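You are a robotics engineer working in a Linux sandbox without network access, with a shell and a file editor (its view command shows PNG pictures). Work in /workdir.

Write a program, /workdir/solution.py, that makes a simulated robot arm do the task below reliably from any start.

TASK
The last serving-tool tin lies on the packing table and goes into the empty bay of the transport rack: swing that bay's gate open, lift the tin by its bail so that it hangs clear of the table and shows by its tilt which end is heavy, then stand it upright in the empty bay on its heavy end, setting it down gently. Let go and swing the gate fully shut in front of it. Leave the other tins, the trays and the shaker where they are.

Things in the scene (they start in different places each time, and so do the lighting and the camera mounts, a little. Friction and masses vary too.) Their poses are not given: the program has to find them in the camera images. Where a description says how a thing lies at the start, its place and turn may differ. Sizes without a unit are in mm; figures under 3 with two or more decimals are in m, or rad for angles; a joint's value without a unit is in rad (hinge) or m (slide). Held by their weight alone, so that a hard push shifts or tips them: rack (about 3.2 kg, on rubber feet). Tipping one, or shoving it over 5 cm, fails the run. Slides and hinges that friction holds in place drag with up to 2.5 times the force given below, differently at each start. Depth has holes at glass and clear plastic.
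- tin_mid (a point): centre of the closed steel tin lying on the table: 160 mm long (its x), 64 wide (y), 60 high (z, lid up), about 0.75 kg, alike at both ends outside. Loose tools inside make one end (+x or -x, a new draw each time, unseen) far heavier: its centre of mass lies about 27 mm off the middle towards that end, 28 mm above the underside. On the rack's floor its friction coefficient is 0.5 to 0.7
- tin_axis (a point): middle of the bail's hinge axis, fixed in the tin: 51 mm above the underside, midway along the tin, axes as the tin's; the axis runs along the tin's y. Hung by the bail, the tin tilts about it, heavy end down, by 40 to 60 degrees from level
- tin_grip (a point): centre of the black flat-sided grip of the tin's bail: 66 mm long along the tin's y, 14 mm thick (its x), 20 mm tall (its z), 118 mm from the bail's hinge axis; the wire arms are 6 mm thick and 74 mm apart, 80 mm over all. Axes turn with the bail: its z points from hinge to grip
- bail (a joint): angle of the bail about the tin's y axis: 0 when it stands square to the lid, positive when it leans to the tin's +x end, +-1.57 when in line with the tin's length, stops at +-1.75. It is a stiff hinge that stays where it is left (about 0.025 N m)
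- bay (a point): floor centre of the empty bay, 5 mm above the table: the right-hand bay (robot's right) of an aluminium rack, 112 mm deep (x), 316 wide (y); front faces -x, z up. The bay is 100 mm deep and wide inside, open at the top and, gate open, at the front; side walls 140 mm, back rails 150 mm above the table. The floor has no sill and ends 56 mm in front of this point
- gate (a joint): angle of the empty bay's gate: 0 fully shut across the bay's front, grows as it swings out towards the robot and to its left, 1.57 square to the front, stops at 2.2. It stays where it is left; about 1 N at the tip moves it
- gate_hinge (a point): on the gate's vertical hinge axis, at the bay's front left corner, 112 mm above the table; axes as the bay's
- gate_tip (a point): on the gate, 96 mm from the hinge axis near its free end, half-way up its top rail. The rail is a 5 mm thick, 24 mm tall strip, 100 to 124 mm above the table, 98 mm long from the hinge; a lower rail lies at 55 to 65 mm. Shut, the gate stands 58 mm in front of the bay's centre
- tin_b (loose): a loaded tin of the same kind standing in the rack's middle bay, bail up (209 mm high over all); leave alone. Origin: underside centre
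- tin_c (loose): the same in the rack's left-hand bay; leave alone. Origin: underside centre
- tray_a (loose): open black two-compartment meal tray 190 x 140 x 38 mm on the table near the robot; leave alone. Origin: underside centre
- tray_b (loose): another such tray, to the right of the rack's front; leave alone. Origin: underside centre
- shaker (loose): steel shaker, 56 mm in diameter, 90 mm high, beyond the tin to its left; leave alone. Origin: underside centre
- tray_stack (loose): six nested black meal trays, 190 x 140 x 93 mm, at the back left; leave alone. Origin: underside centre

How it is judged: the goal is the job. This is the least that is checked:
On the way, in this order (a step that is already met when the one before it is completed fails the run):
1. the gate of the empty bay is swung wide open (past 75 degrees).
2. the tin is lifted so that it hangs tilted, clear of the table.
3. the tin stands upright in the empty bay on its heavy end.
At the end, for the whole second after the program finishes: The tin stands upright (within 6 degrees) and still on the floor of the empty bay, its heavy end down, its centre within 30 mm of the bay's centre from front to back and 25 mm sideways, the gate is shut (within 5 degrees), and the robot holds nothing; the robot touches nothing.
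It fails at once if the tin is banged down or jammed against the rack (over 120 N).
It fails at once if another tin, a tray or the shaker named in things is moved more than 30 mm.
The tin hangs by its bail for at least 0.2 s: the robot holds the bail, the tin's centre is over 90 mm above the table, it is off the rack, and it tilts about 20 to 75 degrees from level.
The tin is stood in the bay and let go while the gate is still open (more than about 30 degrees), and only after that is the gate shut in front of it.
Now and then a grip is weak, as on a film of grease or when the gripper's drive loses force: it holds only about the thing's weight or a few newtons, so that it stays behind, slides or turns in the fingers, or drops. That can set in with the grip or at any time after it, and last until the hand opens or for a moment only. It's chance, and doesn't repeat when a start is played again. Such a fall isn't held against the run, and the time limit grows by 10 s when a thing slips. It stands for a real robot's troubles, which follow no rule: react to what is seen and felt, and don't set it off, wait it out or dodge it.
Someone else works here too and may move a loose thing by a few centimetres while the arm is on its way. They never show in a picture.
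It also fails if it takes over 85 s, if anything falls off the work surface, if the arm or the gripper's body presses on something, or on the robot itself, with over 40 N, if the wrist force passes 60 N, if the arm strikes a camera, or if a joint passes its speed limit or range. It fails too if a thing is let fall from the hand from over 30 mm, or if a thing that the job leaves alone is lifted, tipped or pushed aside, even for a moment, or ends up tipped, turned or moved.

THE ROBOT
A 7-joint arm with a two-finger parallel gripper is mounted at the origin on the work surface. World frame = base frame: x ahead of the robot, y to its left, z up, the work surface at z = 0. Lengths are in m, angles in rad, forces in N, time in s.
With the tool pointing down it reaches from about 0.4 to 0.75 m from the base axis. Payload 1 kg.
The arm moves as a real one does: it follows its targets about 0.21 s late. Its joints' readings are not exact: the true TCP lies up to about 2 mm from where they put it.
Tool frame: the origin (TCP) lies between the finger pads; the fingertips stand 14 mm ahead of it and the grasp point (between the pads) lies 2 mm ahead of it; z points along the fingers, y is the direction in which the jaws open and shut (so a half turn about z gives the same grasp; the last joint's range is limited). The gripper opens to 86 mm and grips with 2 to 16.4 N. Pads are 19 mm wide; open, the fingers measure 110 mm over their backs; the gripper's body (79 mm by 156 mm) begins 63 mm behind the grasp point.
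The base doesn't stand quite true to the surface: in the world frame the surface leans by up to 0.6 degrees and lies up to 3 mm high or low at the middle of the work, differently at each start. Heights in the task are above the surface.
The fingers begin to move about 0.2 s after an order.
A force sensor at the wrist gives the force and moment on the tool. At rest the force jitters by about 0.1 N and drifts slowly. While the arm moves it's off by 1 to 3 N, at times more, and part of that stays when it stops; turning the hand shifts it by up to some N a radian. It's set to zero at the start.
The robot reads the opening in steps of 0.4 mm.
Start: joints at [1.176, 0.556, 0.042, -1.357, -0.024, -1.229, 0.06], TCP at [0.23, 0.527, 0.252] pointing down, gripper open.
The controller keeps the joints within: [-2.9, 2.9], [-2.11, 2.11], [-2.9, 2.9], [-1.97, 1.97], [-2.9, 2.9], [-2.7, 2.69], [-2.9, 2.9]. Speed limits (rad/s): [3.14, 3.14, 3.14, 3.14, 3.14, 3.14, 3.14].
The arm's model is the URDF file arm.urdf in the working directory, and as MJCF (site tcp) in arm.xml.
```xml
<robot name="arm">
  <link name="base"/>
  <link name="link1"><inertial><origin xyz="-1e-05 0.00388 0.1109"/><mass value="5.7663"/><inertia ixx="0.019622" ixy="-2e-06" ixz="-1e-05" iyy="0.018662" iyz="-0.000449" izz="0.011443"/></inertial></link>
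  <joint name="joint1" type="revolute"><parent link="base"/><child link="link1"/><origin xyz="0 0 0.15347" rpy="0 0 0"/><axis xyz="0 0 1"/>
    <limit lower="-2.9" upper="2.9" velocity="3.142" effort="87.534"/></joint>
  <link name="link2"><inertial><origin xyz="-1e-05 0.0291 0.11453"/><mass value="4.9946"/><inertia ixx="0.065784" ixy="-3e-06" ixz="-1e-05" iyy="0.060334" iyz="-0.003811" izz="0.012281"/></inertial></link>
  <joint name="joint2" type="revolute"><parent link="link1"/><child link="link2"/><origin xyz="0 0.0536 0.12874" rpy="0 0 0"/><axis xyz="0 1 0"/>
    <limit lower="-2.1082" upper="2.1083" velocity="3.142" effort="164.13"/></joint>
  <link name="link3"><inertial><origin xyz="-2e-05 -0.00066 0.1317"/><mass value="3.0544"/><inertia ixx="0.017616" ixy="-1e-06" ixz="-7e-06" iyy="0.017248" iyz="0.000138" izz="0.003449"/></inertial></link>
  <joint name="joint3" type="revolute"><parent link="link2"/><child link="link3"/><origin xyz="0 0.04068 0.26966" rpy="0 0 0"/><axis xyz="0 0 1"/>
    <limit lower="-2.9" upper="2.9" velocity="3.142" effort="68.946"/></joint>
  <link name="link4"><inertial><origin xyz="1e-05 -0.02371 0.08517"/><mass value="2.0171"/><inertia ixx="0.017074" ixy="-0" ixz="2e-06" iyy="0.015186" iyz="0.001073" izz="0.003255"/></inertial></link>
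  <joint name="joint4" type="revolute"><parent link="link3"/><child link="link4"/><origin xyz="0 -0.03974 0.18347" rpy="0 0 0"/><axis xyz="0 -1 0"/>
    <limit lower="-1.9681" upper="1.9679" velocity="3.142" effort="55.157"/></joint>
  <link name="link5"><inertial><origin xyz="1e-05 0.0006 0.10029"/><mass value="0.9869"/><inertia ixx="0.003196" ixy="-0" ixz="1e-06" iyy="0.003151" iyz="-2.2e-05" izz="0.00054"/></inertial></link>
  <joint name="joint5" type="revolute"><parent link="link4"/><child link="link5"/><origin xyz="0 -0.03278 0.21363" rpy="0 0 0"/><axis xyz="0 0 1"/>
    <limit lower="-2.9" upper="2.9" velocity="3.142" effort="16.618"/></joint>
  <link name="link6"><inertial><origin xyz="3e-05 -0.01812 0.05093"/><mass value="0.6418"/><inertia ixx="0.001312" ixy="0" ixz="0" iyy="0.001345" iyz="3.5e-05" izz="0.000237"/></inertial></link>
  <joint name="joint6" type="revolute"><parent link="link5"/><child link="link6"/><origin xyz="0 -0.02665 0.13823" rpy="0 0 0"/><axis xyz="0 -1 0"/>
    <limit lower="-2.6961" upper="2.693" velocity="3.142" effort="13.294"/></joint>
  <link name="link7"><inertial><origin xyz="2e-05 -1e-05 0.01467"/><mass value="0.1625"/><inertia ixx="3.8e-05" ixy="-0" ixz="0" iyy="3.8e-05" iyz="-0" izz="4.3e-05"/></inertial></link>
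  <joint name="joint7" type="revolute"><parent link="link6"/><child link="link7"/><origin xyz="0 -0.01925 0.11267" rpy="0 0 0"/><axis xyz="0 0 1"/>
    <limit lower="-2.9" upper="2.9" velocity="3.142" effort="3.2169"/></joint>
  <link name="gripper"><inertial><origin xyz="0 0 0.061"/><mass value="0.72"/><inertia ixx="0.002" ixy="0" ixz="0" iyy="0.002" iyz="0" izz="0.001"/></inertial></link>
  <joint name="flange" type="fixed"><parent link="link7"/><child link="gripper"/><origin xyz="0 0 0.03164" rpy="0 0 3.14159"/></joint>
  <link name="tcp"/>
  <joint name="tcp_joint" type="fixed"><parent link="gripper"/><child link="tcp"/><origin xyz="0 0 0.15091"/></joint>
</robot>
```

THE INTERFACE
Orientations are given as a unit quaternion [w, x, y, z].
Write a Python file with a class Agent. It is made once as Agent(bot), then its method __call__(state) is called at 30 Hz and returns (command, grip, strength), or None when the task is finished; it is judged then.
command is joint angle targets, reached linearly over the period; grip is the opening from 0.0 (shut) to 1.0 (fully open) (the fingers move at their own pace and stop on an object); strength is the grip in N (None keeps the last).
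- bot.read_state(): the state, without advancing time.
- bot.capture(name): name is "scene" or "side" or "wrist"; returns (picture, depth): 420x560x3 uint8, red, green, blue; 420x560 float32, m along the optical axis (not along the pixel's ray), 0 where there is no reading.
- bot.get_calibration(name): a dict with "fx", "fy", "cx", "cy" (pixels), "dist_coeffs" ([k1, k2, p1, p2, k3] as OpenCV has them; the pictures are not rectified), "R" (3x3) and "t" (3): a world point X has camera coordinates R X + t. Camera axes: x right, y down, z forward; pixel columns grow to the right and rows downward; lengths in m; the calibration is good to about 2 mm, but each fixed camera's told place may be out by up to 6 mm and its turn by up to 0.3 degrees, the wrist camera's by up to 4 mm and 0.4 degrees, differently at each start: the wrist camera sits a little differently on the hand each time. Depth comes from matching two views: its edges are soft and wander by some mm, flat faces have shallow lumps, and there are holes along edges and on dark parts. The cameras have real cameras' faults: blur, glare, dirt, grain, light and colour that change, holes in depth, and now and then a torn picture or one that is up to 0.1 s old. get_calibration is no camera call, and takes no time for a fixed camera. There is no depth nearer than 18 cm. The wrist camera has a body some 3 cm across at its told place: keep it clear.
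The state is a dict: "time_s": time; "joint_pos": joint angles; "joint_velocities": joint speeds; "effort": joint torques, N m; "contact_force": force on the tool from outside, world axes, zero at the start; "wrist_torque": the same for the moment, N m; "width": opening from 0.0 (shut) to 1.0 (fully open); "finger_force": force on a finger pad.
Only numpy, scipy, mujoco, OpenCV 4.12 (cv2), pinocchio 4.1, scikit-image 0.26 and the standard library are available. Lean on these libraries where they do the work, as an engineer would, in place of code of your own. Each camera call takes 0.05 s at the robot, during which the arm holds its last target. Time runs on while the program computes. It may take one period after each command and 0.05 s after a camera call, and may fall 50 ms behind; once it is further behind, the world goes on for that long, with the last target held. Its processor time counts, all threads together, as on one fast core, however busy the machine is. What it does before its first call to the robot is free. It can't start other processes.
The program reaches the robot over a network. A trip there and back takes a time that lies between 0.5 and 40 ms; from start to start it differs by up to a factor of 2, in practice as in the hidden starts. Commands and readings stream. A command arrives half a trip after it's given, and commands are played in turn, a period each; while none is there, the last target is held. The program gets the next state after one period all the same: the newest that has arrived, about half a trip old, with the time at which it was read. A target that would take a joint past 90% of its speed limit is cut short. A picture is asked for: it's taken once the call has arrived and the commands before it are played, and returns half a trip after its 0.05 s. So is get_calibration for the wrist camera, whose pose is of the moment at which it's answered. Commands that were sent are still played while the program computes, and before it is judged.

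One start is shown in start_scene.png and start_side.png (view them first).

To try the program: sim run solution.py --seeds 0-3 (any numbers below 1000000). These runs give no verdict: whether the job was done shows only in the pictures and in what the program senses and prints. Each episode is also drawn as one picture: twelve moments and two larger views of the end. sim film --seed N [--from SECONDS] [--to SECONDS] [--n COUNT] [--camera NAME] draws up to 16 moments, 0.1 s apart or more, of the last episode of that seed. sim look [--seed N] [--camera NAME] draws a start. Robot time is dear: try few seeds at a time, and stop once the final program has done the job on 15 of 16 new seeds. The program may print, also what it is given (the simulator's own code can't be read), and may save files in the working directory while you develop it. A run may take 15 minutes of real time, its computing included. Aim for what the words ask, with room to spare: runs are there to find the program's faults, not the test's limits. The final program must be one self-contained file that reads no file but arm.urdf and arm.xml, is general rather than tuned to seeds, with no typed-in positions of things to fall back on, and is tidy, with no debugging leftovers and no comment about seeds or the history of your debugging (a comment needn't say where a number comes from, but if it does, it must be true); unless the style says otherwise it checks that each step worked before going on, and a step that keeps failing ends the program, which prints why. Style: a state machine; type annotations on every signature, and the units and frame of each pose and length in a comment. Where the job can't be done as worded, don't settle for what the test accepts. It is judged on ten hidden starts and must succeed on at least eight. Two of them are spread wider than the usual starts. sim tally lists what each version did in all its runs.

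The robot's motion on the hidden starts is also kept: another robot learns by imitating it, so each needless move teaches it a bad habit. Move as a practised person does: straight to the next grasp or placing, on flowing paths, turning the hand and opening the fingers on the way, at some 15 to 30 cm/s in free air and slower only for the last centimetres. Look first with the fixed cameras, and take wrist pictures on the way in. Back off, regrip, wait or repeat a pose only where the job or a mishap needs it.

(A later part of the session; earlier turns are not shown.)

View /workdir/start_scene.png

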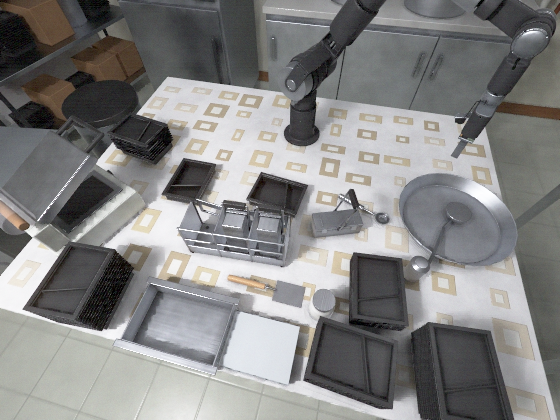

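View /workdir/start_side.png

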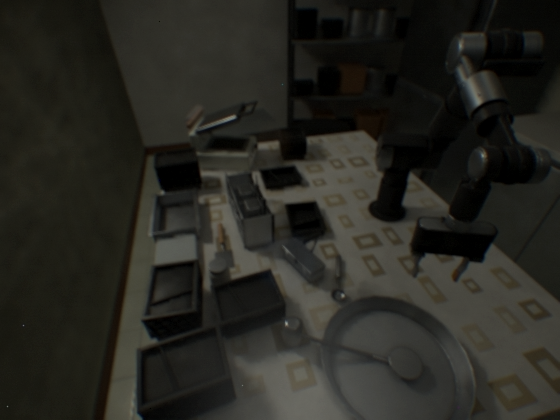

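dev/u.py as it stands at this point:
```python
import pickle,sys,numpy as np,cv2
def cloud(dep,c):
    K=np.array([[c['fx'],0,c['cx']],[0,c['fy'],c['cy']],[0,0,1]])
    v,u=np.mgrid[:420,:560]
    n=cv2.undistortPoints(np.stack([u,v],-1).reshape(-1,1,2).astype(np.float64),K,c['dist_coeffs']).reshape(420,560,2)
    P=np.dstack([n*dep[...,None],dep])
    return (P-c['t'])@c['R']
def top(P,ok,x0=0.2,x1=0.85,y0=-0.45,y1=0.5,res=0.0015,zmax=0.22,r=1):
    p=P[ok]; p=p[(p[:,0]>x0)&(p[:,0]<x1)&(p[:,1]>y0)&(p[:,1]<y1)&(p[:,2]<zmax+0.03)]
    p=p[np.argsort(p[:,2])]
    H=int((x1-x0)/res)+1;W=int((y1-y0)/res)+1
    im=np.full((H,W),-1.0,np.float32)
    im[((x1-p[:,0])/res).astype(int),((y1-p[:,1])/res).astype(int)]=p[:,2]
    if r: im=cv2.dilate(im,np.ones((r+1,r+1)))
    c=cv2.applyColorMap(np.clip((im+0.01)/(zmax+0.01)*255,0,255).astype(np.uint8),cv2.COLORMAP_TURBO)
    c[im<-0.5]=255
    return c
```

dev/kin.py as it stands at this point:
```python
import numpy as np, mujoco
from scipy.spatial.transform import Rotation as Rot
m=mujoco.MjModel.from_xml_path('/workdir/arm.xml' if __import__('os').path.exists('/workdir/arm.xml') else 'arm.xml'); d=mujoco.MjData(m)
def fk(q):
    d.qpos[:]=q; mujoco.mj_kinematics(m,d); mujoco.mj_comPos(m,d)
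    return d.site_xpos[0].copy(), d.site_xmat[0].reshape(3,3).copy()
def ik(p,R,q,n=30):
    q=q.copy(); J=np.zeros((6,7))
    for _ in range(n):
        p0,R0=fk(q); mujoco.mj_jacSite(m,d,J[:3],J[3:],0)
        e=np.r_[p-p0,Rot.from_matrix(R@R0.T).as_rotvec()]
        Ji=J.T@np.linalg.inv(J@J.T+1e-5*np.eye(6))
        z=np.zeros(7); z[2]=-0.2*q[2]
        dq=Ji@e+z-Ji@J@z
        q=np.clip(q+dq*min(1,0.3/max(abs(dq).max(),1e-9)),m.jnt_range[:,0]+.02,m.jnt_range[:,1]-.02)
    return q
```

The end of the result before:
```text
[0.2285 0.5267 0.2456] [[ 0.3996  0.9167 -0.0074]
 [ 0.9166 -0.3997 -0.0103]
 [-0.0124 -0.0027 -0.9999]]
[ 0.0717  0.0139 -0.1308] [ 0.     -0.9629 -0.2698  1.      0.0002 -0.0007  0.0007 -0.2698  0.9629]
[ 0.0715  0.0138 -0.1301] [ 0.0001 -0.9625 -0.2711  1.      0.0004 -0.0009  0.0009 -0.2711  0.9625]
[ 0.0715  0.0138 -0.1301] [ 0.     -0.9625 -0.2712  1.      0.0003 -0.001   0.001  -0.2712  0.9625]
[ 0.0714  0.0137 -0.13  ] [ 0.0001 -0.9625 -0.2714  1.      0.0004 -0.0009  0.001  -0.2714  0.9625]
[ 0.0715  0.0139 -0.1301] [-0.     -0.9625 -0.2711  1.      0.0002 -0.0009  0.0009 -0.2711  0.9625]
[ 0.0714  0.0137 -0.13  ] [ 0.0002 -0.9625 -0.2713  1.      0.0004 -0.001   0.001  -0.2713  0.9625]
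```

```bash
cd /workdir; (cat dev/kin.py; cat <<'E'
import pickle
def down(y): c,s=np.cos(y),np.sin(y); return np.array([[c,s,0],[s,-c,0],[0,0,-1.]])
class Agent:
    def __init__(s,bot): s.bot=bot; s.g=s.run(); s.out=[]; s.log=[]
    def __call__(s,st):
        s.st=st; r=next(s.g,None)
        if r is not None: s.log.append((st,r))
        return r
    def run(s):
        q=s.st['joint_pos'].copy(); p,R=fk(q); yaw=np.arctan2(R[1,0],R[0,0])
        for P,Y,g in [((0.45,0.22,0.30),0.5,1),((0.45,0.22,0.30),0.5,0),((0.50,-0.12,0.32),1.4,0),((0.53,-0.17,0.25),1.4,0),((0.42,-0.14,0.30),-0.1,0.3),((0.52,-0.12,0.32),-1.7,0)]:
            P=np.array(P);n=int(30*max(np.linalg.norm(P-p)/0.2,abs(Y-yaw)/1.2,0.6))
            for k in range(1,n+16):
                u=min(k/n,1);u=u*u*(3-2*u)
                q=ik(p+(P-p)*u,down(yaw+(Y-yaw)*u),q,5); yield q,g,10
            p,yaw=P,Y
            s.out.append((s.st,s.bot.capture('wrist'),s.bot.get_calibration('wrist'),s.bot.capture('scene'),s.bot.get_calibration('scene')))
            print(P,fk(s.st['joint_pos'])[0]-P,s.st['contact_force'])
        pickle.dump((s.out,s.log),open('data/ex0.pkl','wb'))
E
) > dev/ex.py; sim run dev/ex.py --seeds 0-0; cd dev; cat > v3.py <<'E'
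from u import *
o,_=pickle.load(open('../data/ex0.pkl','rb'))
r=[];r2=[]
for st,(im,dep),c,_,_ in o:
    P=cloud(dep,c)
    k=cv2.applyColorMap(np.clip((P[...,2]+0.01)/0.23*255,0,255).astype(np.uint8),cv2.COLORMAP_TURBO);k[dep==0]=255
    r.append(np.vstack([im[:,:,::-1],k]))
cv2.imwrite('a.png',np.vstack([np.hstack(r[:3]),np.hstack(r[3:])]))
E
python v3.py; ls ../pics
```

View /workdir/dev/a.png

```text
seed 0: ran (12.92 s)
  peaks (forces smoothed over 0.04 s; joint_speed as a share of its limit): {'wrist_N': 1.45, 'joint_speed': 0.58}
  printed:
    [0.45 0.22 0.3 ] [-0.00054752  0.00030003  0.00042326] [ 1.10231024 -0.56311165  0.25201961]
    [0.45 0.22 0.3 ] [-1.61371621e-06  1.00044285e-06  1.07477385e-05] [ 1.34410316 -0.44698287  0.39238769]
    [ 0.5  -0.12  0.32] [ 2.46210196e-04  1.16403670e-03 -3.43394494e-05] [-0.31320213  0.62187144  0.67732726]
    [ 0.53 -0.17  0.25] [8.63932399e-05 3.18618776e-04 7.11742612e-04] [-0.57974181  0.41258573  0.73091524]
    [ 0.42 -0.14  0.3 ] [ 0.00086681 -0.00086546 -0.00012837] [ 2.16669765 -1.74731806  0.61233537]
    [ 0.52 -0.12  0.32] [-0.00118685 -0.00066817  0.00015754] [-0.26480782 -4.24209819  0.63103157]
seed 0 drawn, picture: /workdir/pics/film_7_0.png
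1 run
film_7_0.png
```

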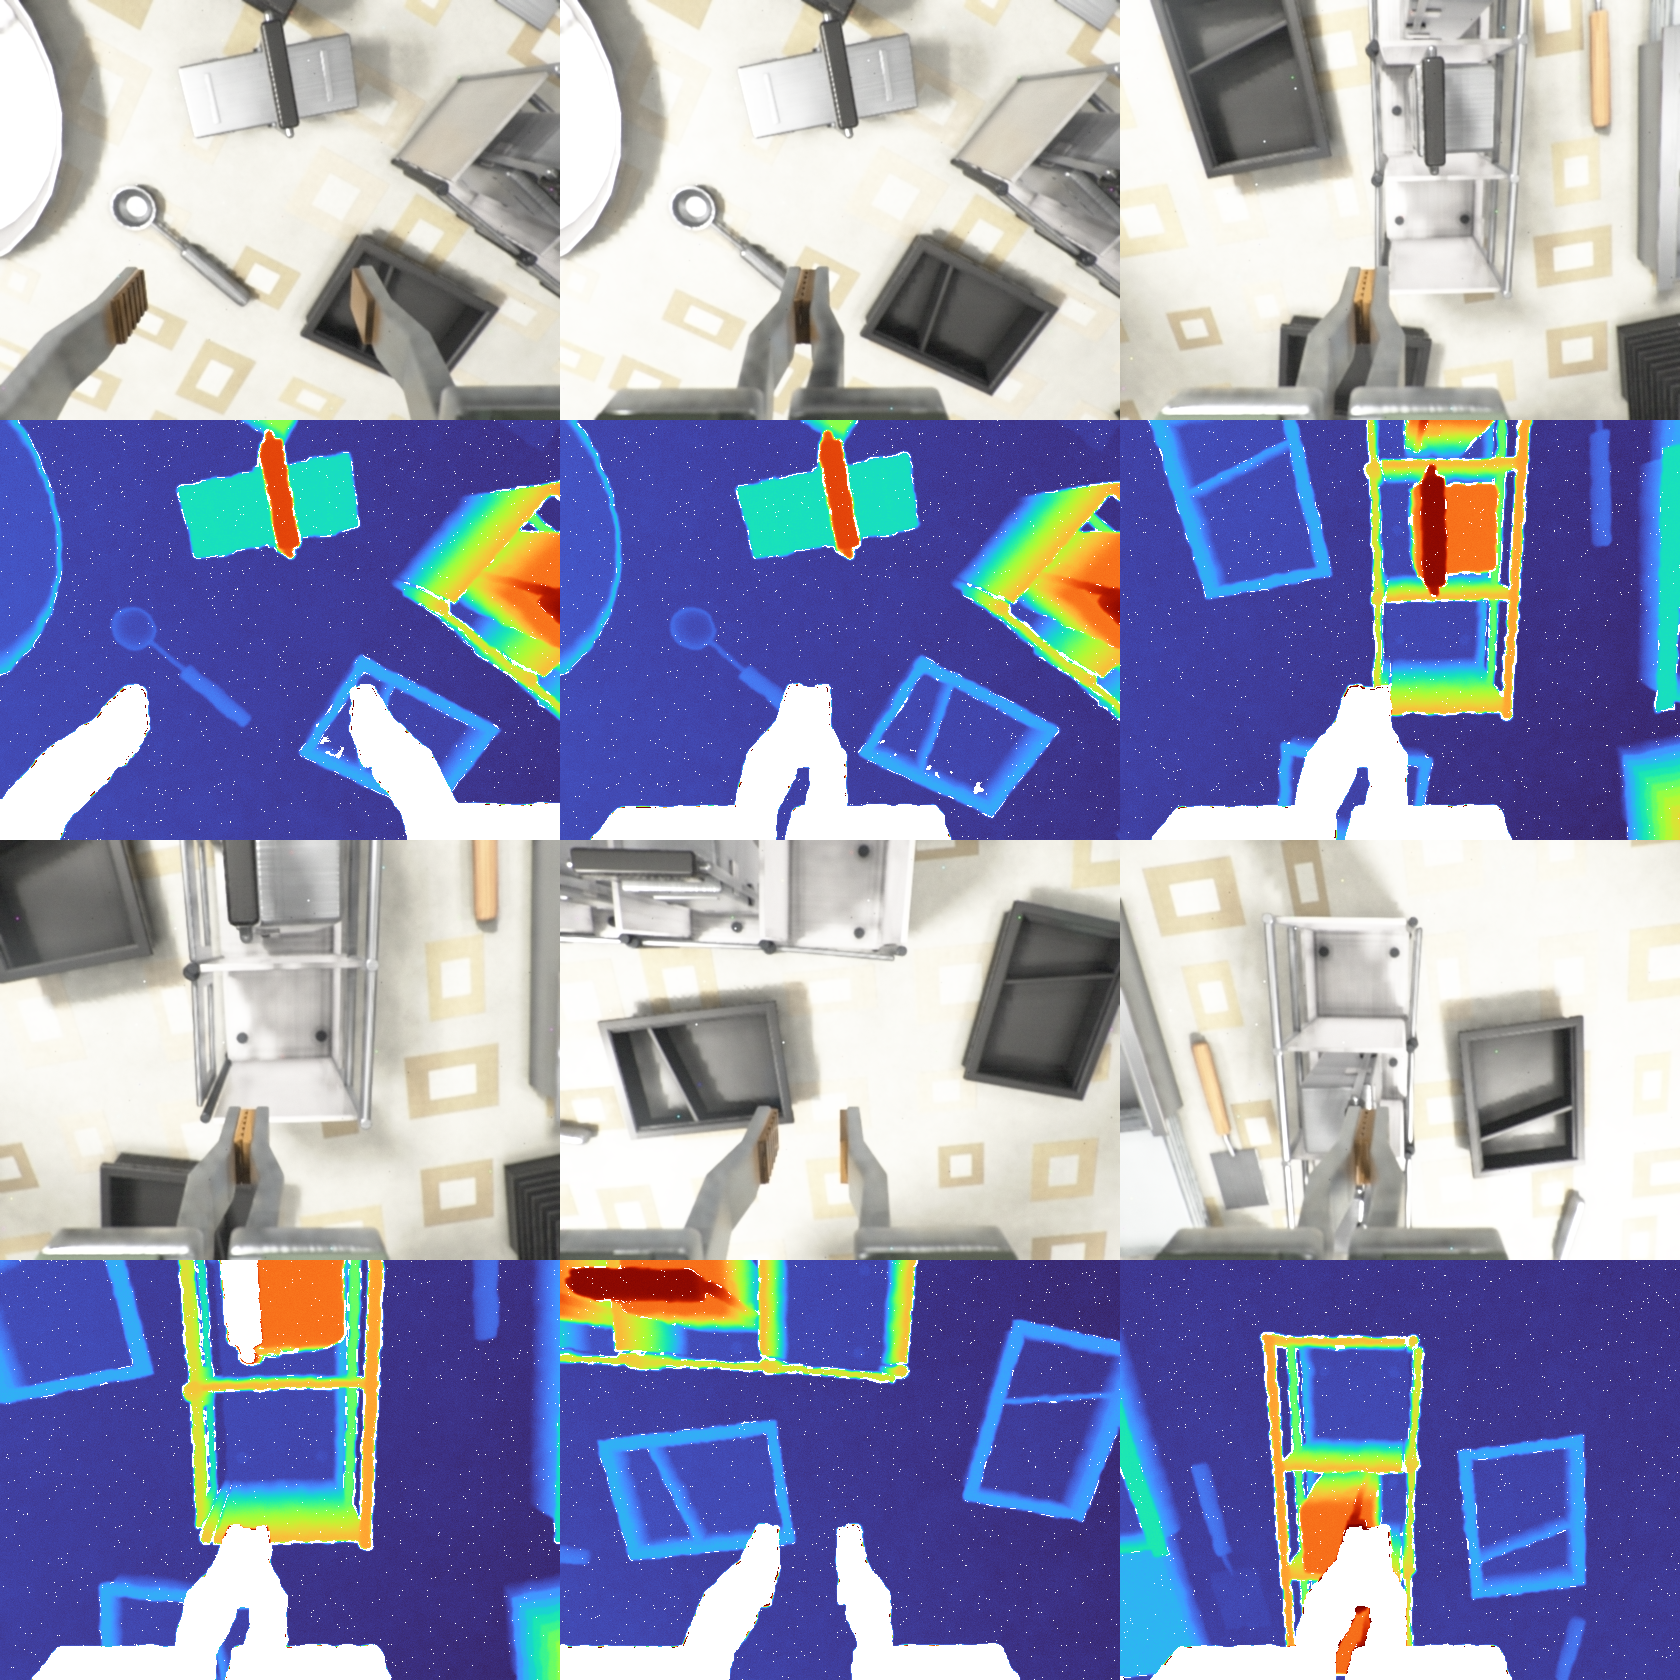

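```bash
cd /workdir/dev; python -c "import matplotlib" ; cat > v4.py <<'E'
from u import *
from kin import *
np.set_printoptions(precision=4,suppress=True,linewidth=150)
o,log=pickle.load(open('../data/ex0.pkl','rb'))
ims=[]
yaw=-0.14;c0=np.array([0.533,-0.172])
for k in (2,3,4,5):
    st,(im,dep),c,_,_=o[k]
    P=cloud(dep,c); ok=dep>0
    t=P[ok&(abs(P[...,2])<0.008)]; A=np.c_[t[:,:2]-c0,np.ones(len(t))]; w=np.linalg.lstsq(A,t[:,2],rcond=None)[0]
    for _ in range(3):
        g=abs(A@w-t[:,2])<0.002; w=np.linalg.lstsq(A[g],t[g,2],rcond=None)[0]
    print(w,(A@w-t[:,2])[g].std())
    P[...,2]-=(P[...,:2]-c0)@w[:2]+w[2]
    P[...,:2]=(P[...,:2]-c0)@np.array([[np.cos(yaw),-np.sin(yaw)],[np.sin(yaw),np.cos(yaw)]])
    I=top(P,ok,-0.1,0.1,-0.1,0.3,0.0004)
    for x in (-0.05,0,0.05): cv2.line(I,(0,int((0.1-x)/0.0004)),(1000,int((0.1-x)/0.0004)),(0,0,0),1)
    for y in np.arange(-0.05,0.3,0.05): cv2.line(I,(int((0.3-y)/0.0004),0),(int((0.3-y)/0.0004),500),(0,0,0),1)
    ims.append(I)
cv2.imwrite('a.png',np.vstack([np.hstack(ims[:2]),np.hstack(ims[2:])]))
for i in range(0,len(log),6):
    st,r=log[i]; print(round(st['time_s'],3),fk(r[0])[0],fk(st['joint_pos'])[0],st['contact_force'].round(2),st['wrist_torque'].round(2),round(st['width'],3))
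E
python v4.py
```

View /workdir/dev/a.png

View /workdir/pics/film_7_0.png

```text
[-0.0096  0.0053  0.0019] 0.0008309053723664281
[-0.01    0.0053  0.0021] 0.0007773026412298847
[-0.0034  0.0128  0.0016] 0.0008099686277319319
[0.0041 0.0058 0.0022] 0.000841365206846936
0.0 [0.2287 0.5264 0.2457] [0.2285 0.5267 0.2456] [0. 0. 0.] [-0. -0. -0.] 1.0
0.183 [0.2377 0.514  0.2479] [0.2293 0.5276 0.2459] [-0.04  0.76  0.41] [ 0.03 -0.01  0.01] 1.0
0.383 [0.2578 0.4861 0.2528] [0.2342 0.5192 0.2437] [-0.82  0.36  0.68] [-0.   -0.03  0.02] 1.0
0.583 [0.2859 0.4472 0.2597] [0.25   0.4964 0.2506] [-2.24  0.61 -0.41] [ 0.03  0.01 -0.  ] 1.0
0.783 [0.3189 0.4015 0.2678] [0.2771 0.4603 0.2579] [-1.54  0.25  0.9 ] [ 0.03 -0.   -0.01] 1.0
0.983 [0.3538 0.3532 0.2764] [0.309  0.4167 0.266 ] [-0.84 -0.91 -0.96] [ 0.   -0.03  0.  ] 1.0
1.183 [0.3873 0.3068 0.2846] [0.344  0.3701 0.2747] [ 1.35 -0.72  0.82] [-0.   -0.02  0.01] 1.0
1.383 [0.4165 0.2664 0.2918] [0.378  0.3226 0.2832] [1.84 1.74 1.  ] [-0.01 -0.04  0.  ] 1.0
1.583 [0.4381 0.2364 0.2971] [0.4061 0.2774 0.2883] [0.74 0.5  0.96] [-0.03 -0.04 -0.03] 1.0
1.783 [0.4492 0.2211 0.2998] [0.4299 0.2427 0.2942] [-0.51  0.1  -0.15] [-0.02 -0.05 -0.01] 1.0
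1.983 [0.45 0.22 0.3 ] [0.4446 0.2228 0.3002] [ 1.62 -1.24  0.73] [-0.07 -0.08 -0.02] 1.0
2.183 [0.45 0.22 0.3 ] [0.4488 0.2204 0.3018] [ 0.97 -0.22  0.41] [-0.02 -0.05 -0.  ] 1.0
2.383 [0.45 0.22 0.3 ] [0.4495 0.2203 0.3004] [ 1.1  -0.56  0.25] [-0.02 -0.05 -0.01] 1.0
2.792 [0.45 0.22 0.3 ] [0.45 0.22 0.3 ] [ 1.32 -0.29  0.39] [-0.02 -0.04 -0.01] 1.0
2.992 [0.45 0.22 0.3 ] [0.45 0.22 0.3 ] [ 1.22 -0.48  0.39] [-0.03 -0.03 -0.01] 0.734
3.192 [0.45 0.22 0.3 ] [0.45 0.22 0.3 ] [ 1.37 -0.57  0.34] [-0.02 -0.05 -0.01] 0.312
3.392 [0.45 0.22 0.3 ] [0.45 0.22 0.3 ] [ 1.4  -0.44  0.55] [-0.01 -0.05 -0.01] 0.013
3.592 [0.45 0.22 0.3 ] [0.45 0.22 0.3 ] [ 1.25 -0.36  0.44] [-0.02 -0.05 -0.01] 0.004
4.0 [0.4509 0.2141 0.3003] [0.45 0.22 0.3 ] [ 1.15 -0.34  0.37] [-0.03 -0.04 -0.01] 0.004
4.2 [0.455  0.1859 0.302 ] [0.4514 0.2173 0.3   ] [ 1.64 -0.59  1.15] [ 0.02 -0.04 -0.01] 0.004
4.4 [0.4617 0.1406 0.3047] [0.4556 0.1963 0.2997] [0.12 0.74 0.67] [ 0.01 -0.04 -0.  ] 0.004
4.6 [0.4699 0.0848 0.308 ] [0.4619 0.1566 0.3024] [1.98 0.85 0.46] [ 0.   -0.04  0.  ] 0.004
4.8 [0.4787 0.0251 0.3115] [0.4708 0.1043 0.3057] [ 0.1  -0.85 -0.39] [ 0.01 -0.02 -0.  ] 0.004
5.0 [ 0.487  -0.0319  0.3148] [0.4776 0.0451 0.3074] [ 2.33 -1.11  0.53] [ 0.01 -0.04 -0.01] 0.004
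5.2 [ 0.494  -0.0794  0.3176] [ 0.4848 -0.0135  0.3143] [ 0.58 -2.19 -0.41] [-0.01 -0.02  0.  ] 0.004
5.4 [ 0.4987 -0.1108  0.3195] [ 0.4918 -0.0638  0.3169] [-1.23  1.25 -1.2 ] [-0.    0.01 -0.  ] 0.004
5.6 [ 0.5  -0.12  0.32] [ 0.4968 -0.1008  0.3188] [-0.48  0.    1.27] [-0.03  0.02  0.  ] 0.004
5.8 [ 0.5  -0.12  0.32] [ 0.4991 -0.1172  0.3195] [-0.02 -0.13  0.71] [-0.01  0.03 -0.  ] 0.004
6.0 [ 0.5  -0.12  0.32] [ 0.5001 -0.1188  0.32  ] [0.02 0.42 0.88] [0.   0.02 0.  ] 0.004
6.408 [ 0.5038 -0.1263  0.3112] [ 0.5004 -0.1191  0.32  ] [-0.32  0.43  0.48] [0.01 0.02 0.01] 0.004
6.608 [ 0.5175 -0.1491  0.2792] [ 0.503  -0.1228  0.3154] [-0.94  0.55  1.23] [0.04 0.02 0.  ] 0.004
6.808 [ 0.529  -0.1683  0.2524] [ 0.5137 -0.1422  0.2889] [ 0.13 -0.87  0.65] [ 0.02  0.02 -0.01] 0.004
7.008 [ 0.53 -0.17  0.25] [ 0.5244 -0.163   0.2588] [-0.41 -0.41  0.82] [-0.03  0.01 -0.01] 0.004
7.208 [ 0.53 -0.17  0.25] [ 0.5293 -0.169   0.2511] [-0.47  0.41  0.75] [ 0.02  0.   -0.  ] 0.004
7.408 [ 0.5298 -0.1699  0.2501] [ 0.5301 -0.1697  0.2507] [-0.58  0.41  0.73] [0.02 0.02 0.01] 0.004
7.817 [ 0.5197 -0.1672  0.2547] [ 0.53   -0.1701  0.2502] [-0.09  0.84  0.44] [ 0.01  0.02 -0.  ] 0.004
8.017 [ 0.4988 -0.1615  0.2642] [ 0.5245 -0.1716  0.2504] [-0.73 -0.87 -0.3 ] [-0.01  0.02  0.  ] 0.253
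8.217 [ 0.4728 -0.1544  0.276 ] [ 0.5075 -0.1671  0.2589] [-0.45  0.95  1.  ] [ 0.02 -0.03  0.  ] 0.3
8.417 [ 0.4472 -0.1474  0.2876] [ 0.4835 -0.1606  0.2708] [ 0.39 -0.54  1.47] [-0.02 -0.04  0.  ] 0.3
8.617 [ 0.4277 -0.1421  0.2965] [ 0.4586 -0.1537  0.2832] [ 1.89 -2.73 -0.44] [-0.03 -0.05 -0.01] 0.3
8.817 [ 0.42 -0.14  0.3 ] [ 0.4367 -0.1476  0.2937] [ 1.75 -0.96 -0.79] [-0.05 -0.05 -0.03] 0.3
9.017 [ 0.42 -0.14  0.3 ] [ 0.4252 -0.1438  0.2993] [ 1.53 -1.7   1.25] [-0.06 -0.05 -0.03] 0.3
9.217 [ 0.42 -0.14  0.3 ] [ 0.4218 -0.1418  0.2998] [ 1.71 -2.15  0.39] [-0.05 -0.08 -0.03] 0.3
9.625 [ 0.4216 -0.1397  0.3003] [ 0.4202 -0.1402  0.3   ] [ 2.23 -1.67  0.86] [-0.07 -0.08 -0.02] 0.3
9.825 [ 0.4329 -0.1374  0.3026] [ 0.4197 -0.14    0.3   ] [ 2.44 -1.74  0.48] [-0.07 -0.06 -0.03] 0.274
10.025 [ 0.4516 -0.1337  0.3063] [ 0.4262 -0.1384  0.3033] [ 1.62 -0.12 -1.11] [-0.07 -0.06 -0.02] 0.013
10.225 [ 0.4737 -0.1293  0.3107] [ 0.4429 -0.1345  0.3063] [-0.56 -1.04  1.19] [-0.1  -0.07 -0.03] 0.004
10.425 [ 0.4952 -0.125   0.315 ] [ 0.4639 -0.1306  0.3104] [ 1.8  -3.1   0.95] [-0.12 -0.06 -0.04] 0.004
10.625 [ 0.5119 -0.1216  0.3184] [ 0.4856 -0.1263  0.3144] [ 2.39 -4.9   0.79] [-0.16 -0.03 -0.05] 0.004
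10.825 [ 0.5198 -0.12    0.32  ] [ 0.5036 -0.1233  0.3178] [ 0.21 -5.74  0.15] [-0.14 -0.02 -0.04] 0.004
11.025 [ 0.52 -0.12  0.32] [ 0.5137 -0.1224  0.3198] [ 0.49 -4.76  1.18] [-0.15 -0.01 -0.04] 0.004
11.225 [ 0.52 -0.12  0.32] [ 0.517  -0.1223  0.3206] [ 0.01 -3.97  0.71] [-0.17  0.   -0.03] 0.004
Traceback (most recent call last):
  File "<string>", line 1, in <module>
    import matplotlib
ModuleNotFoundError: No module named 'matplotlib'
```

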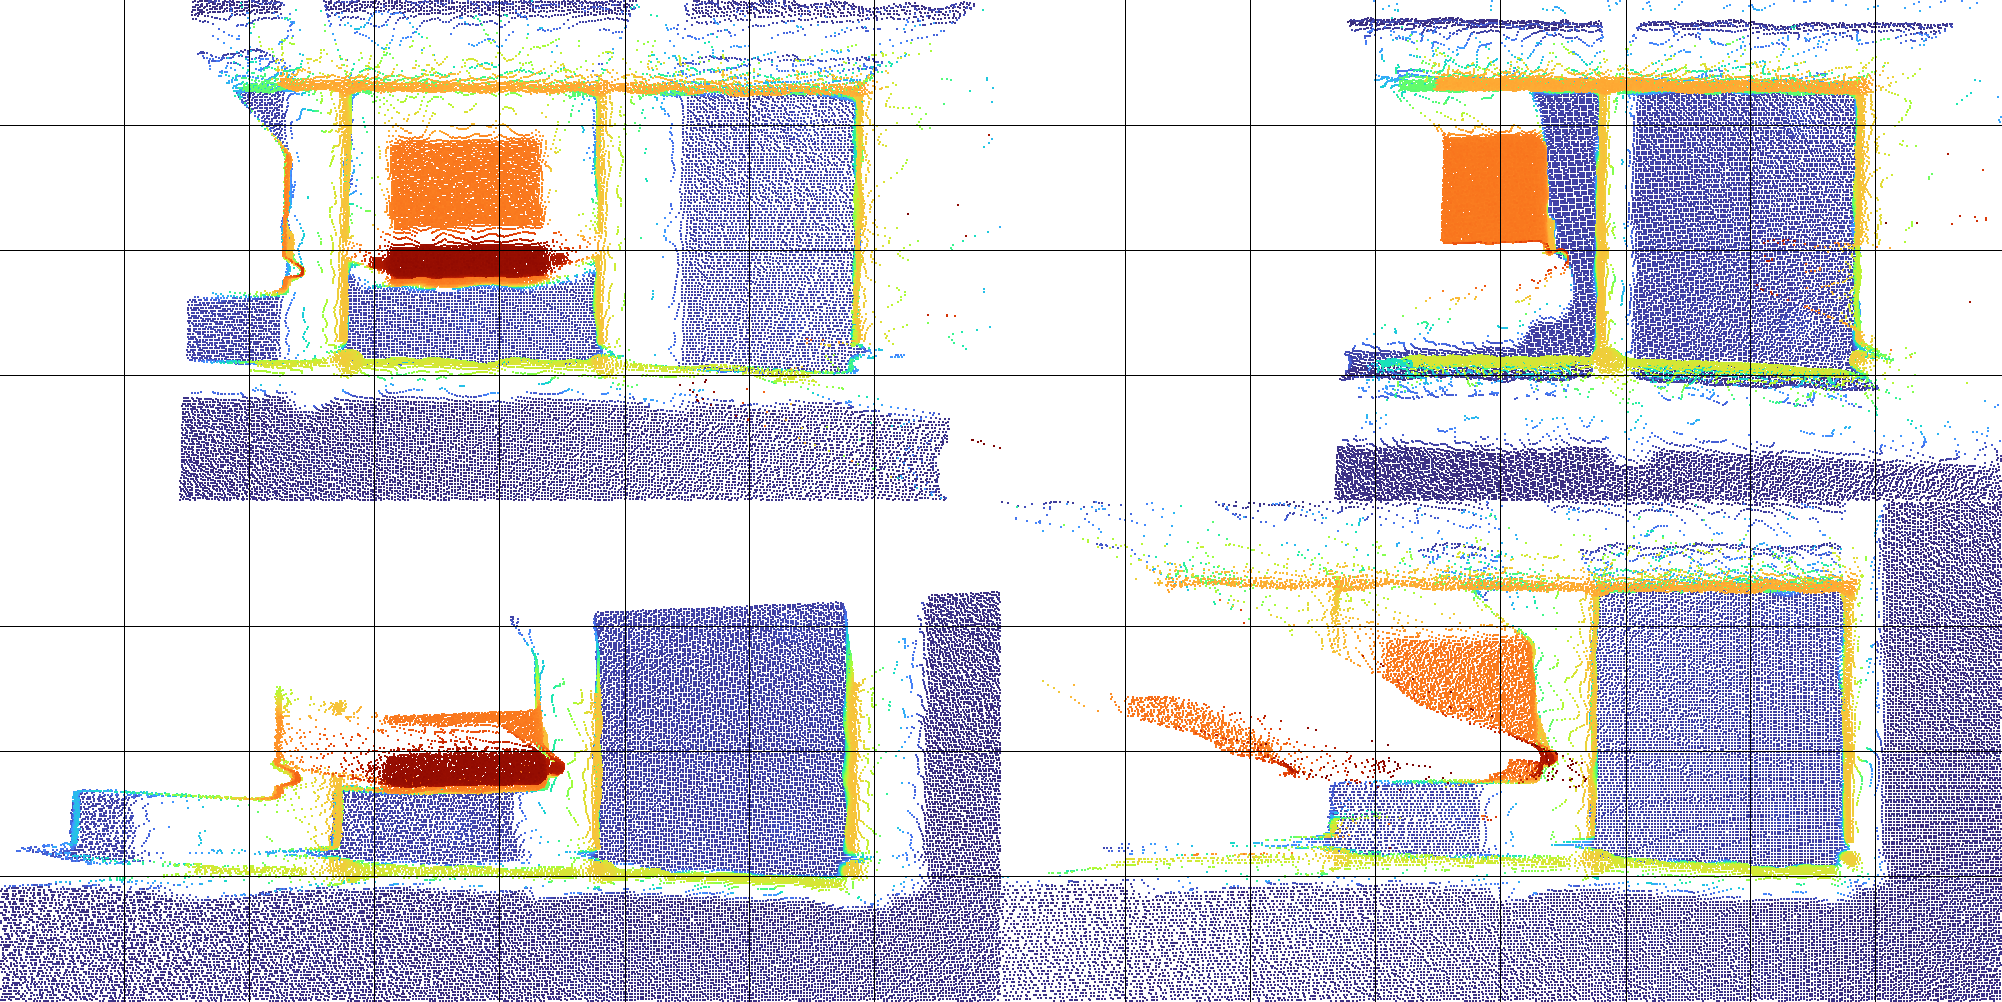

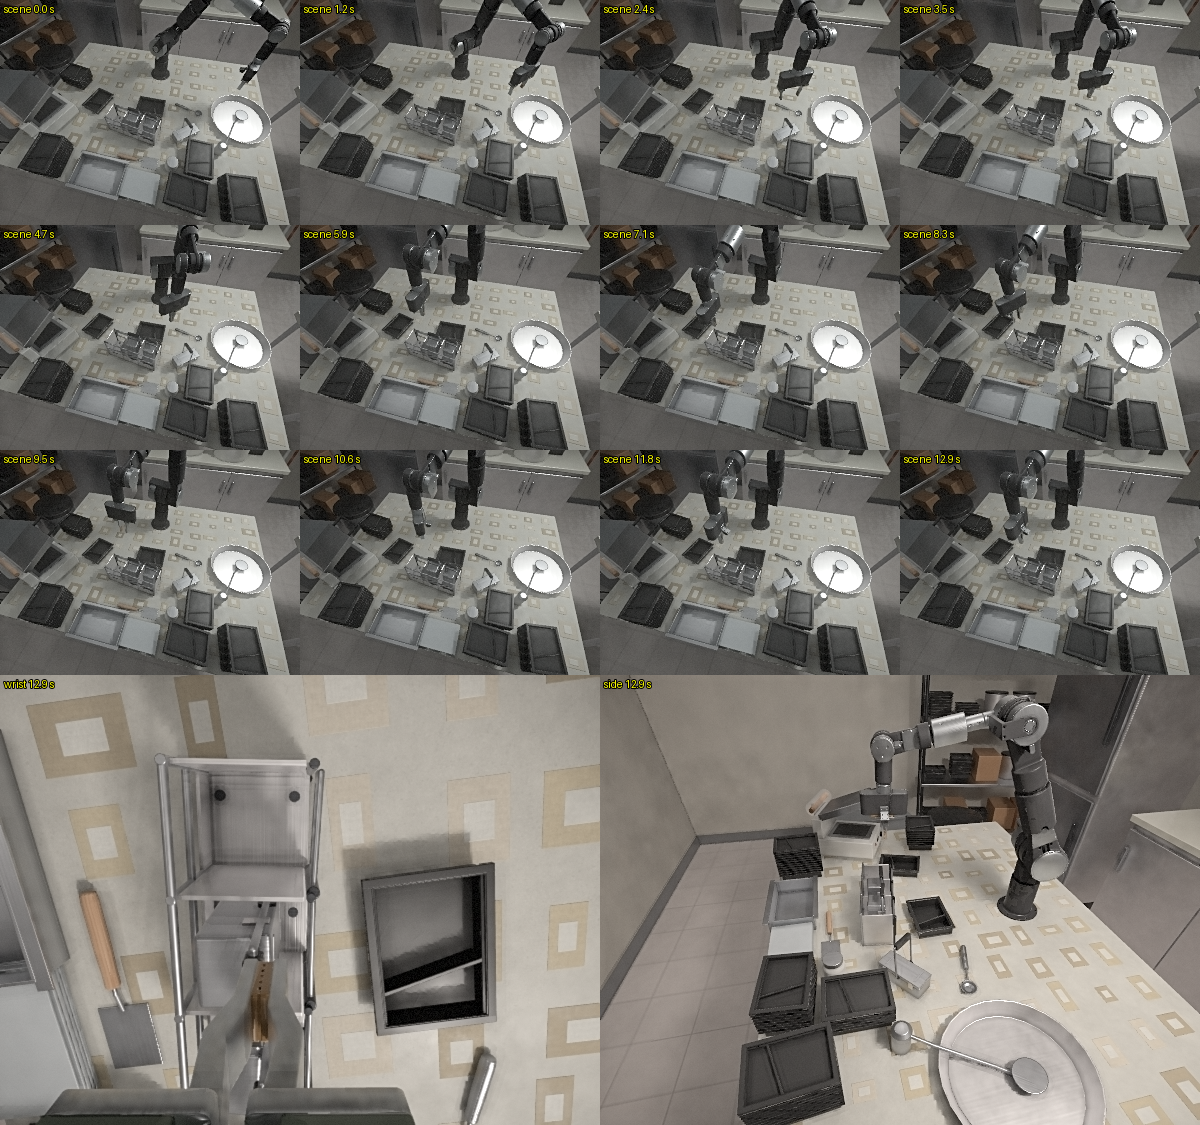

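```bash
cd /workdir/dev; cat > clr.py <<'E'
import numpy as np
from scipy.spatial.transform import Rotation as Rot
def sdf(P,B):
    q=abs(P[:,None]-B[:,:3])-B[:,3:]; return (np.linalg.norm(np.maximum(q,0),axis=2)+np.minimum(q.max(2),0)).min(1)
def tin(y,s): return [[0,y,.085,.03,.032,.08],[s*.021,y,.15,.007,.04,.064]]
rack=[[0,y,.07,.063,.005,.072] for y in(-.052,.052,.156,.26)]+tin(.104,-1)+tin(.208,-1)
g=np.array([[x,y,z] for x in np.linspace(-.0395,.0395,5) for y in np.linspace(-.078,.078,9) for z in(-.061,-.08,-.1)])
def down(y): c,s=np.cos(y),np.sin(y); return np.array([[c,s,0],[s,-c,0],[0,0,-1.]])
def clear(bx,a,off,yaw,B,r=.078):
    u=np.array([-np.sin(a),-np.cos(a)]);n=np.array([-np.cos(a),np.sin(a)])
    p=np.r_[np.array([-.058,.052])+r*u+off*n,.124]; w=p+[bx,-.15,0]; rr=np.hypot(*w[:2])
    l=np.arcsin(max(0,.445-rr)/.295); ax=np.array([-w[1],w[0],0])/rr
    R=Rot.from_rotvec(ax*l).as_matrix()@down(yaw)
    return sdf(g@R.T+p,B).min(), sdf((R@[.0715,.0138,-.13]+p)[None],B)[0]-.02
for bx in(.49,.53,.6):
    print('bay x',bx)
    for name,B,ph in(('open',np.array(rack),[(0,-.025),(.9,-.012),(1.75,-.012)]),('shut',np.array(rack+tin(0,1)),[(1.75,.026),(.9,.012),(0,.012)])):
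        for a,off in ph:
            print(name,a,' '.join(f"{d}:{1e3*min(clear(bx,a,off,np.radians(d),B)):.0f}" for d in(-165,-150,-135,-120,-105,-90,-75,-15,0,15,30,45,60,75,90)))
E
python clr.py
```

```text
bay x 0.49
open 0 -165:4 -150:10 -135:28 -120:41 -105:43 -90:43 -75:43 -15:10 0:12 15:4 30:10 45:28 60:40 75:29 90:24
open 0.9 -165:34 -150:32 -135:33 -120:33 -105:33 -90:32 -75:18 -15:18 0:34 15:34 30:32 45:30 60:27 75:33 90:32
open 1.75 -165:34 -150:29 -135:24 -120:18 -105:0 -90:7 -75:10 -15:26 0:16 15:2 30:1 45:8 60:18 75:0 90:7
shut 1.75 -165:25 -150:16 -135:3 -120:-5 -105:-7 -90:-0 -75:-6 -15:-1 0:-5 15:-4 30:-2 45:2 60:-5 75:-7 90:-0
shut 0.9 -165:27 -150:16 -135:5 -120:3 -105:5 -90:9 -75:3 -15:23 0:33 15:27 30:16 45:5 60:3 75:5 90:9
shut 0 -165:20 -150:20 -135:13 -120:-3 -105:-2 -90:6 -75:4 -15:20 0:12 15:20 30:20 45:13 60:-3 75:-2 90:6
bay x 0.53
open 0 -165:4 -150:10 -135:28 -120:41 -105:43 -90:43 -75:43 -15:10 0:12 15:4 30:10 45:28 60:40 75:29 90:24
open 0.9 -165:43 -150:43 -135:43 -120:43 -105:43 -90:31 -75:22 -15:26 0:44 15:43 30:43 45:35 60:36 75:43 90:31
open 1.75 -165:43 -150:38 -135:34 -120:20 -105:11 -90:18 -75:20 -15:38 0:25 15:16 30:18 45:25 60:20 75:11 90:18
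shut 1.75 -165:35 -150:24 -135:6 -120:2 -105:4 -90:11 -75:4 -15:16 0:12 15:11 30:14 45:6 60:2 75:4 90:11
shut 0.9 -165:38 -150:25 -135:17 -120:16 -105:17 -90:21 -75:16 -15:35 0:44 15:38 30:25 45:17 60:16 75:17 90:21
shut 0 -165:20 -150:20 -135:13 -120:-3 -105:-2 -90:6 -75:4 -15:20 0:12 15:20 30:20 45:13 60:-3 75:-2 90:6
bay x 0.6
open 0 -165:4 -150:10 -135:28 -120:41 -105:43 -90:43 -75:43 -15:10 0:12 15:4 30:10 45:28 60:40 75:29 90:24
open 0.9 -165:43 -150:43 -135:43 -120:43 -105:43 -90:31 -75:22 -15:26 0:44 15:43 30:43 45:35 60:36 75:43 90:31
open 1.75 -165:53 -150:48 -135:44 -120:26 -105:23 -90:31 -75:30 -15:51 0:40 15:34 30:37 45:43 60:26 75:23 90:31
shut 1.75 -165:45 -150:35 -135:19 -120:15 -105:17 -90:24 -75:17 -15:34 0:30 15:30 30:32 45:19 60:15 75:17 90:24
shut 0.9 -165:43 -150:31 -135:24 -120:22 -105:23 -90:24 -75:23 -15:40 0:49 15:43 30:31 45:24 60:22 75:23 90:24
shut 0 -165:20 -150:20 -135:13 -120:-3 -105:-2 -90:6 -75:4 -15:20 0:12 15:20 30:20 45:13 60:-3 75:-2 90:6
```

```bash
cd /workdir/dev; cat >> clr.py <<'E'
print()
for bx in(.47,.49,.53,.6):
    B=np.array(rack+tin(0,1))
    for a,off in[(1.8,.026),(1.66,.026),(1.3,.012),(.9,.012),(.4,.012),(0,.012)]:
        print(bx,a,' '.join(f"{d}:{[round(1e3*v) for v in clear(bx,a,off,np.radians(d),B,.086)]}" for d in(-35,-25,-15,-5)))
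from kin import *
for q4 in(-1.968,-1.93,-1.9,-1.85,-.3,-.2):
    fk([0,0,0,q4,0,0,0]); w=d.xpos[6-0]; v=w-[0,0,.28221]; print(q4,np.linalg.norm(v),v)
E
python clr.py | tail -31
```

```text

0.47 1.8 -35:[0, 12] -25:[8, -1] -15:[20, -12] -5:[28, -15]
0.47 1.66 -35:[4, 25] -25:[12, 12] -15:[22, 0] -5:[30, -12]
0.47 1.3 -35:[10, 44] -25:[18, 40] -15:[27, 35] -5:[35, 30]
0.47 0.9 -35:[17, 51] -25:[17, 41] -15:[23, 34] -5:[34, 30]
0.47 0.4 -35:[13, 52] -25:[14, 41] -15:[19, 31] -5:[25, 24]
0.47 0 -35:[6, 49] -25:[14, 39] -15:[19, 30] -5:[20, 23]
0.49 1.8 -35:[5, 17] -25:[13, 6] -15:[25, -4] -5:[32, -7]
0.49 1.66 -35:[9, 28] -25:[17, 16] -15:[27, 4] -5:[34, -5]
0.49 1.3 -35:[15, 53] -25:[23, 49] -15:[33, 43] -5:[40, 37]
0.49 0.9 -35:[21, 58] -25:[20, 48] -15:[28, 42] -5:[39, 38]
0.49 0.4 -35:[16, 58] -25:[17, 47] -15:[23, 38] -5:[27, 32]
0.49 0 -35:[7, 50] -25:[15, 40] -15:[20, 31] -5:[20, 25]
0.53 1.8 -35:[16, 32] -25:[24, 22] -15:[35, 15] -5:[41, 12]
0.53 1.66 -35:[20, 41] -25:[28, 29] -15:[36, 20] -5:[43, 14]
0.53 1.3 -35:[25, 70] -25:[34, 66] -15:[44, 54] -5:[49, 43]
0.53 0.9 -35:[27, 74] -25:[30, 66] -15:[40, 60] -5:[46, 55]
0.53 0.4 -35:[20, 65] -25:[20, 55] -15:[27, 46] -5:[31, 41]
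0.53 0 -35:[7, 50] -25:[15, 40] -15:[20, 31] -5:[20, 25]
0.6 1.8 -35:[31, 52] -25:[40, 44] -15:[45, 38] -5:[52, 35]
0.6 1.66 -35:[36, 60] -25:[45, 51] -15:[47, 43] -5:[54, 39]
0.6 1.3 -35:[39, 88] -25:[47, 76] -15:[55, 65] -5:[59, 55]
0.6 0.9 -35:[31, 84] -25:[36, 77] -15:[46, 71] -5:[50, 67]
0.6 0.4 -35:[20, 65] -25:[20, 55] -15:[27, 46] -5:[31, 41]
0.6 0 -35:[7, 50] -25:[15, 40] -15:[20, 31] -5:[20, 25]
-1.968 0.4536535393690775 [ 0.32446641 -0.00489     0.31701604]
-1.93 0.46589894972329765 [ 0.32940326 -0.00489     0.32944106]
-1.9 0.47546469543770364 [ 0.33296515 -0.00489     0.33937733]
-1.85 0.49119942557346685 [ 0.33823429 -0.00489     0.35616082]
-0.3 0.7961097046016843 [ 0.10398174 -0.00489     0.7892747 ]
-0.2 0.8010471330992661 [ 0.06990379 -0.00489     0.79797623]
```

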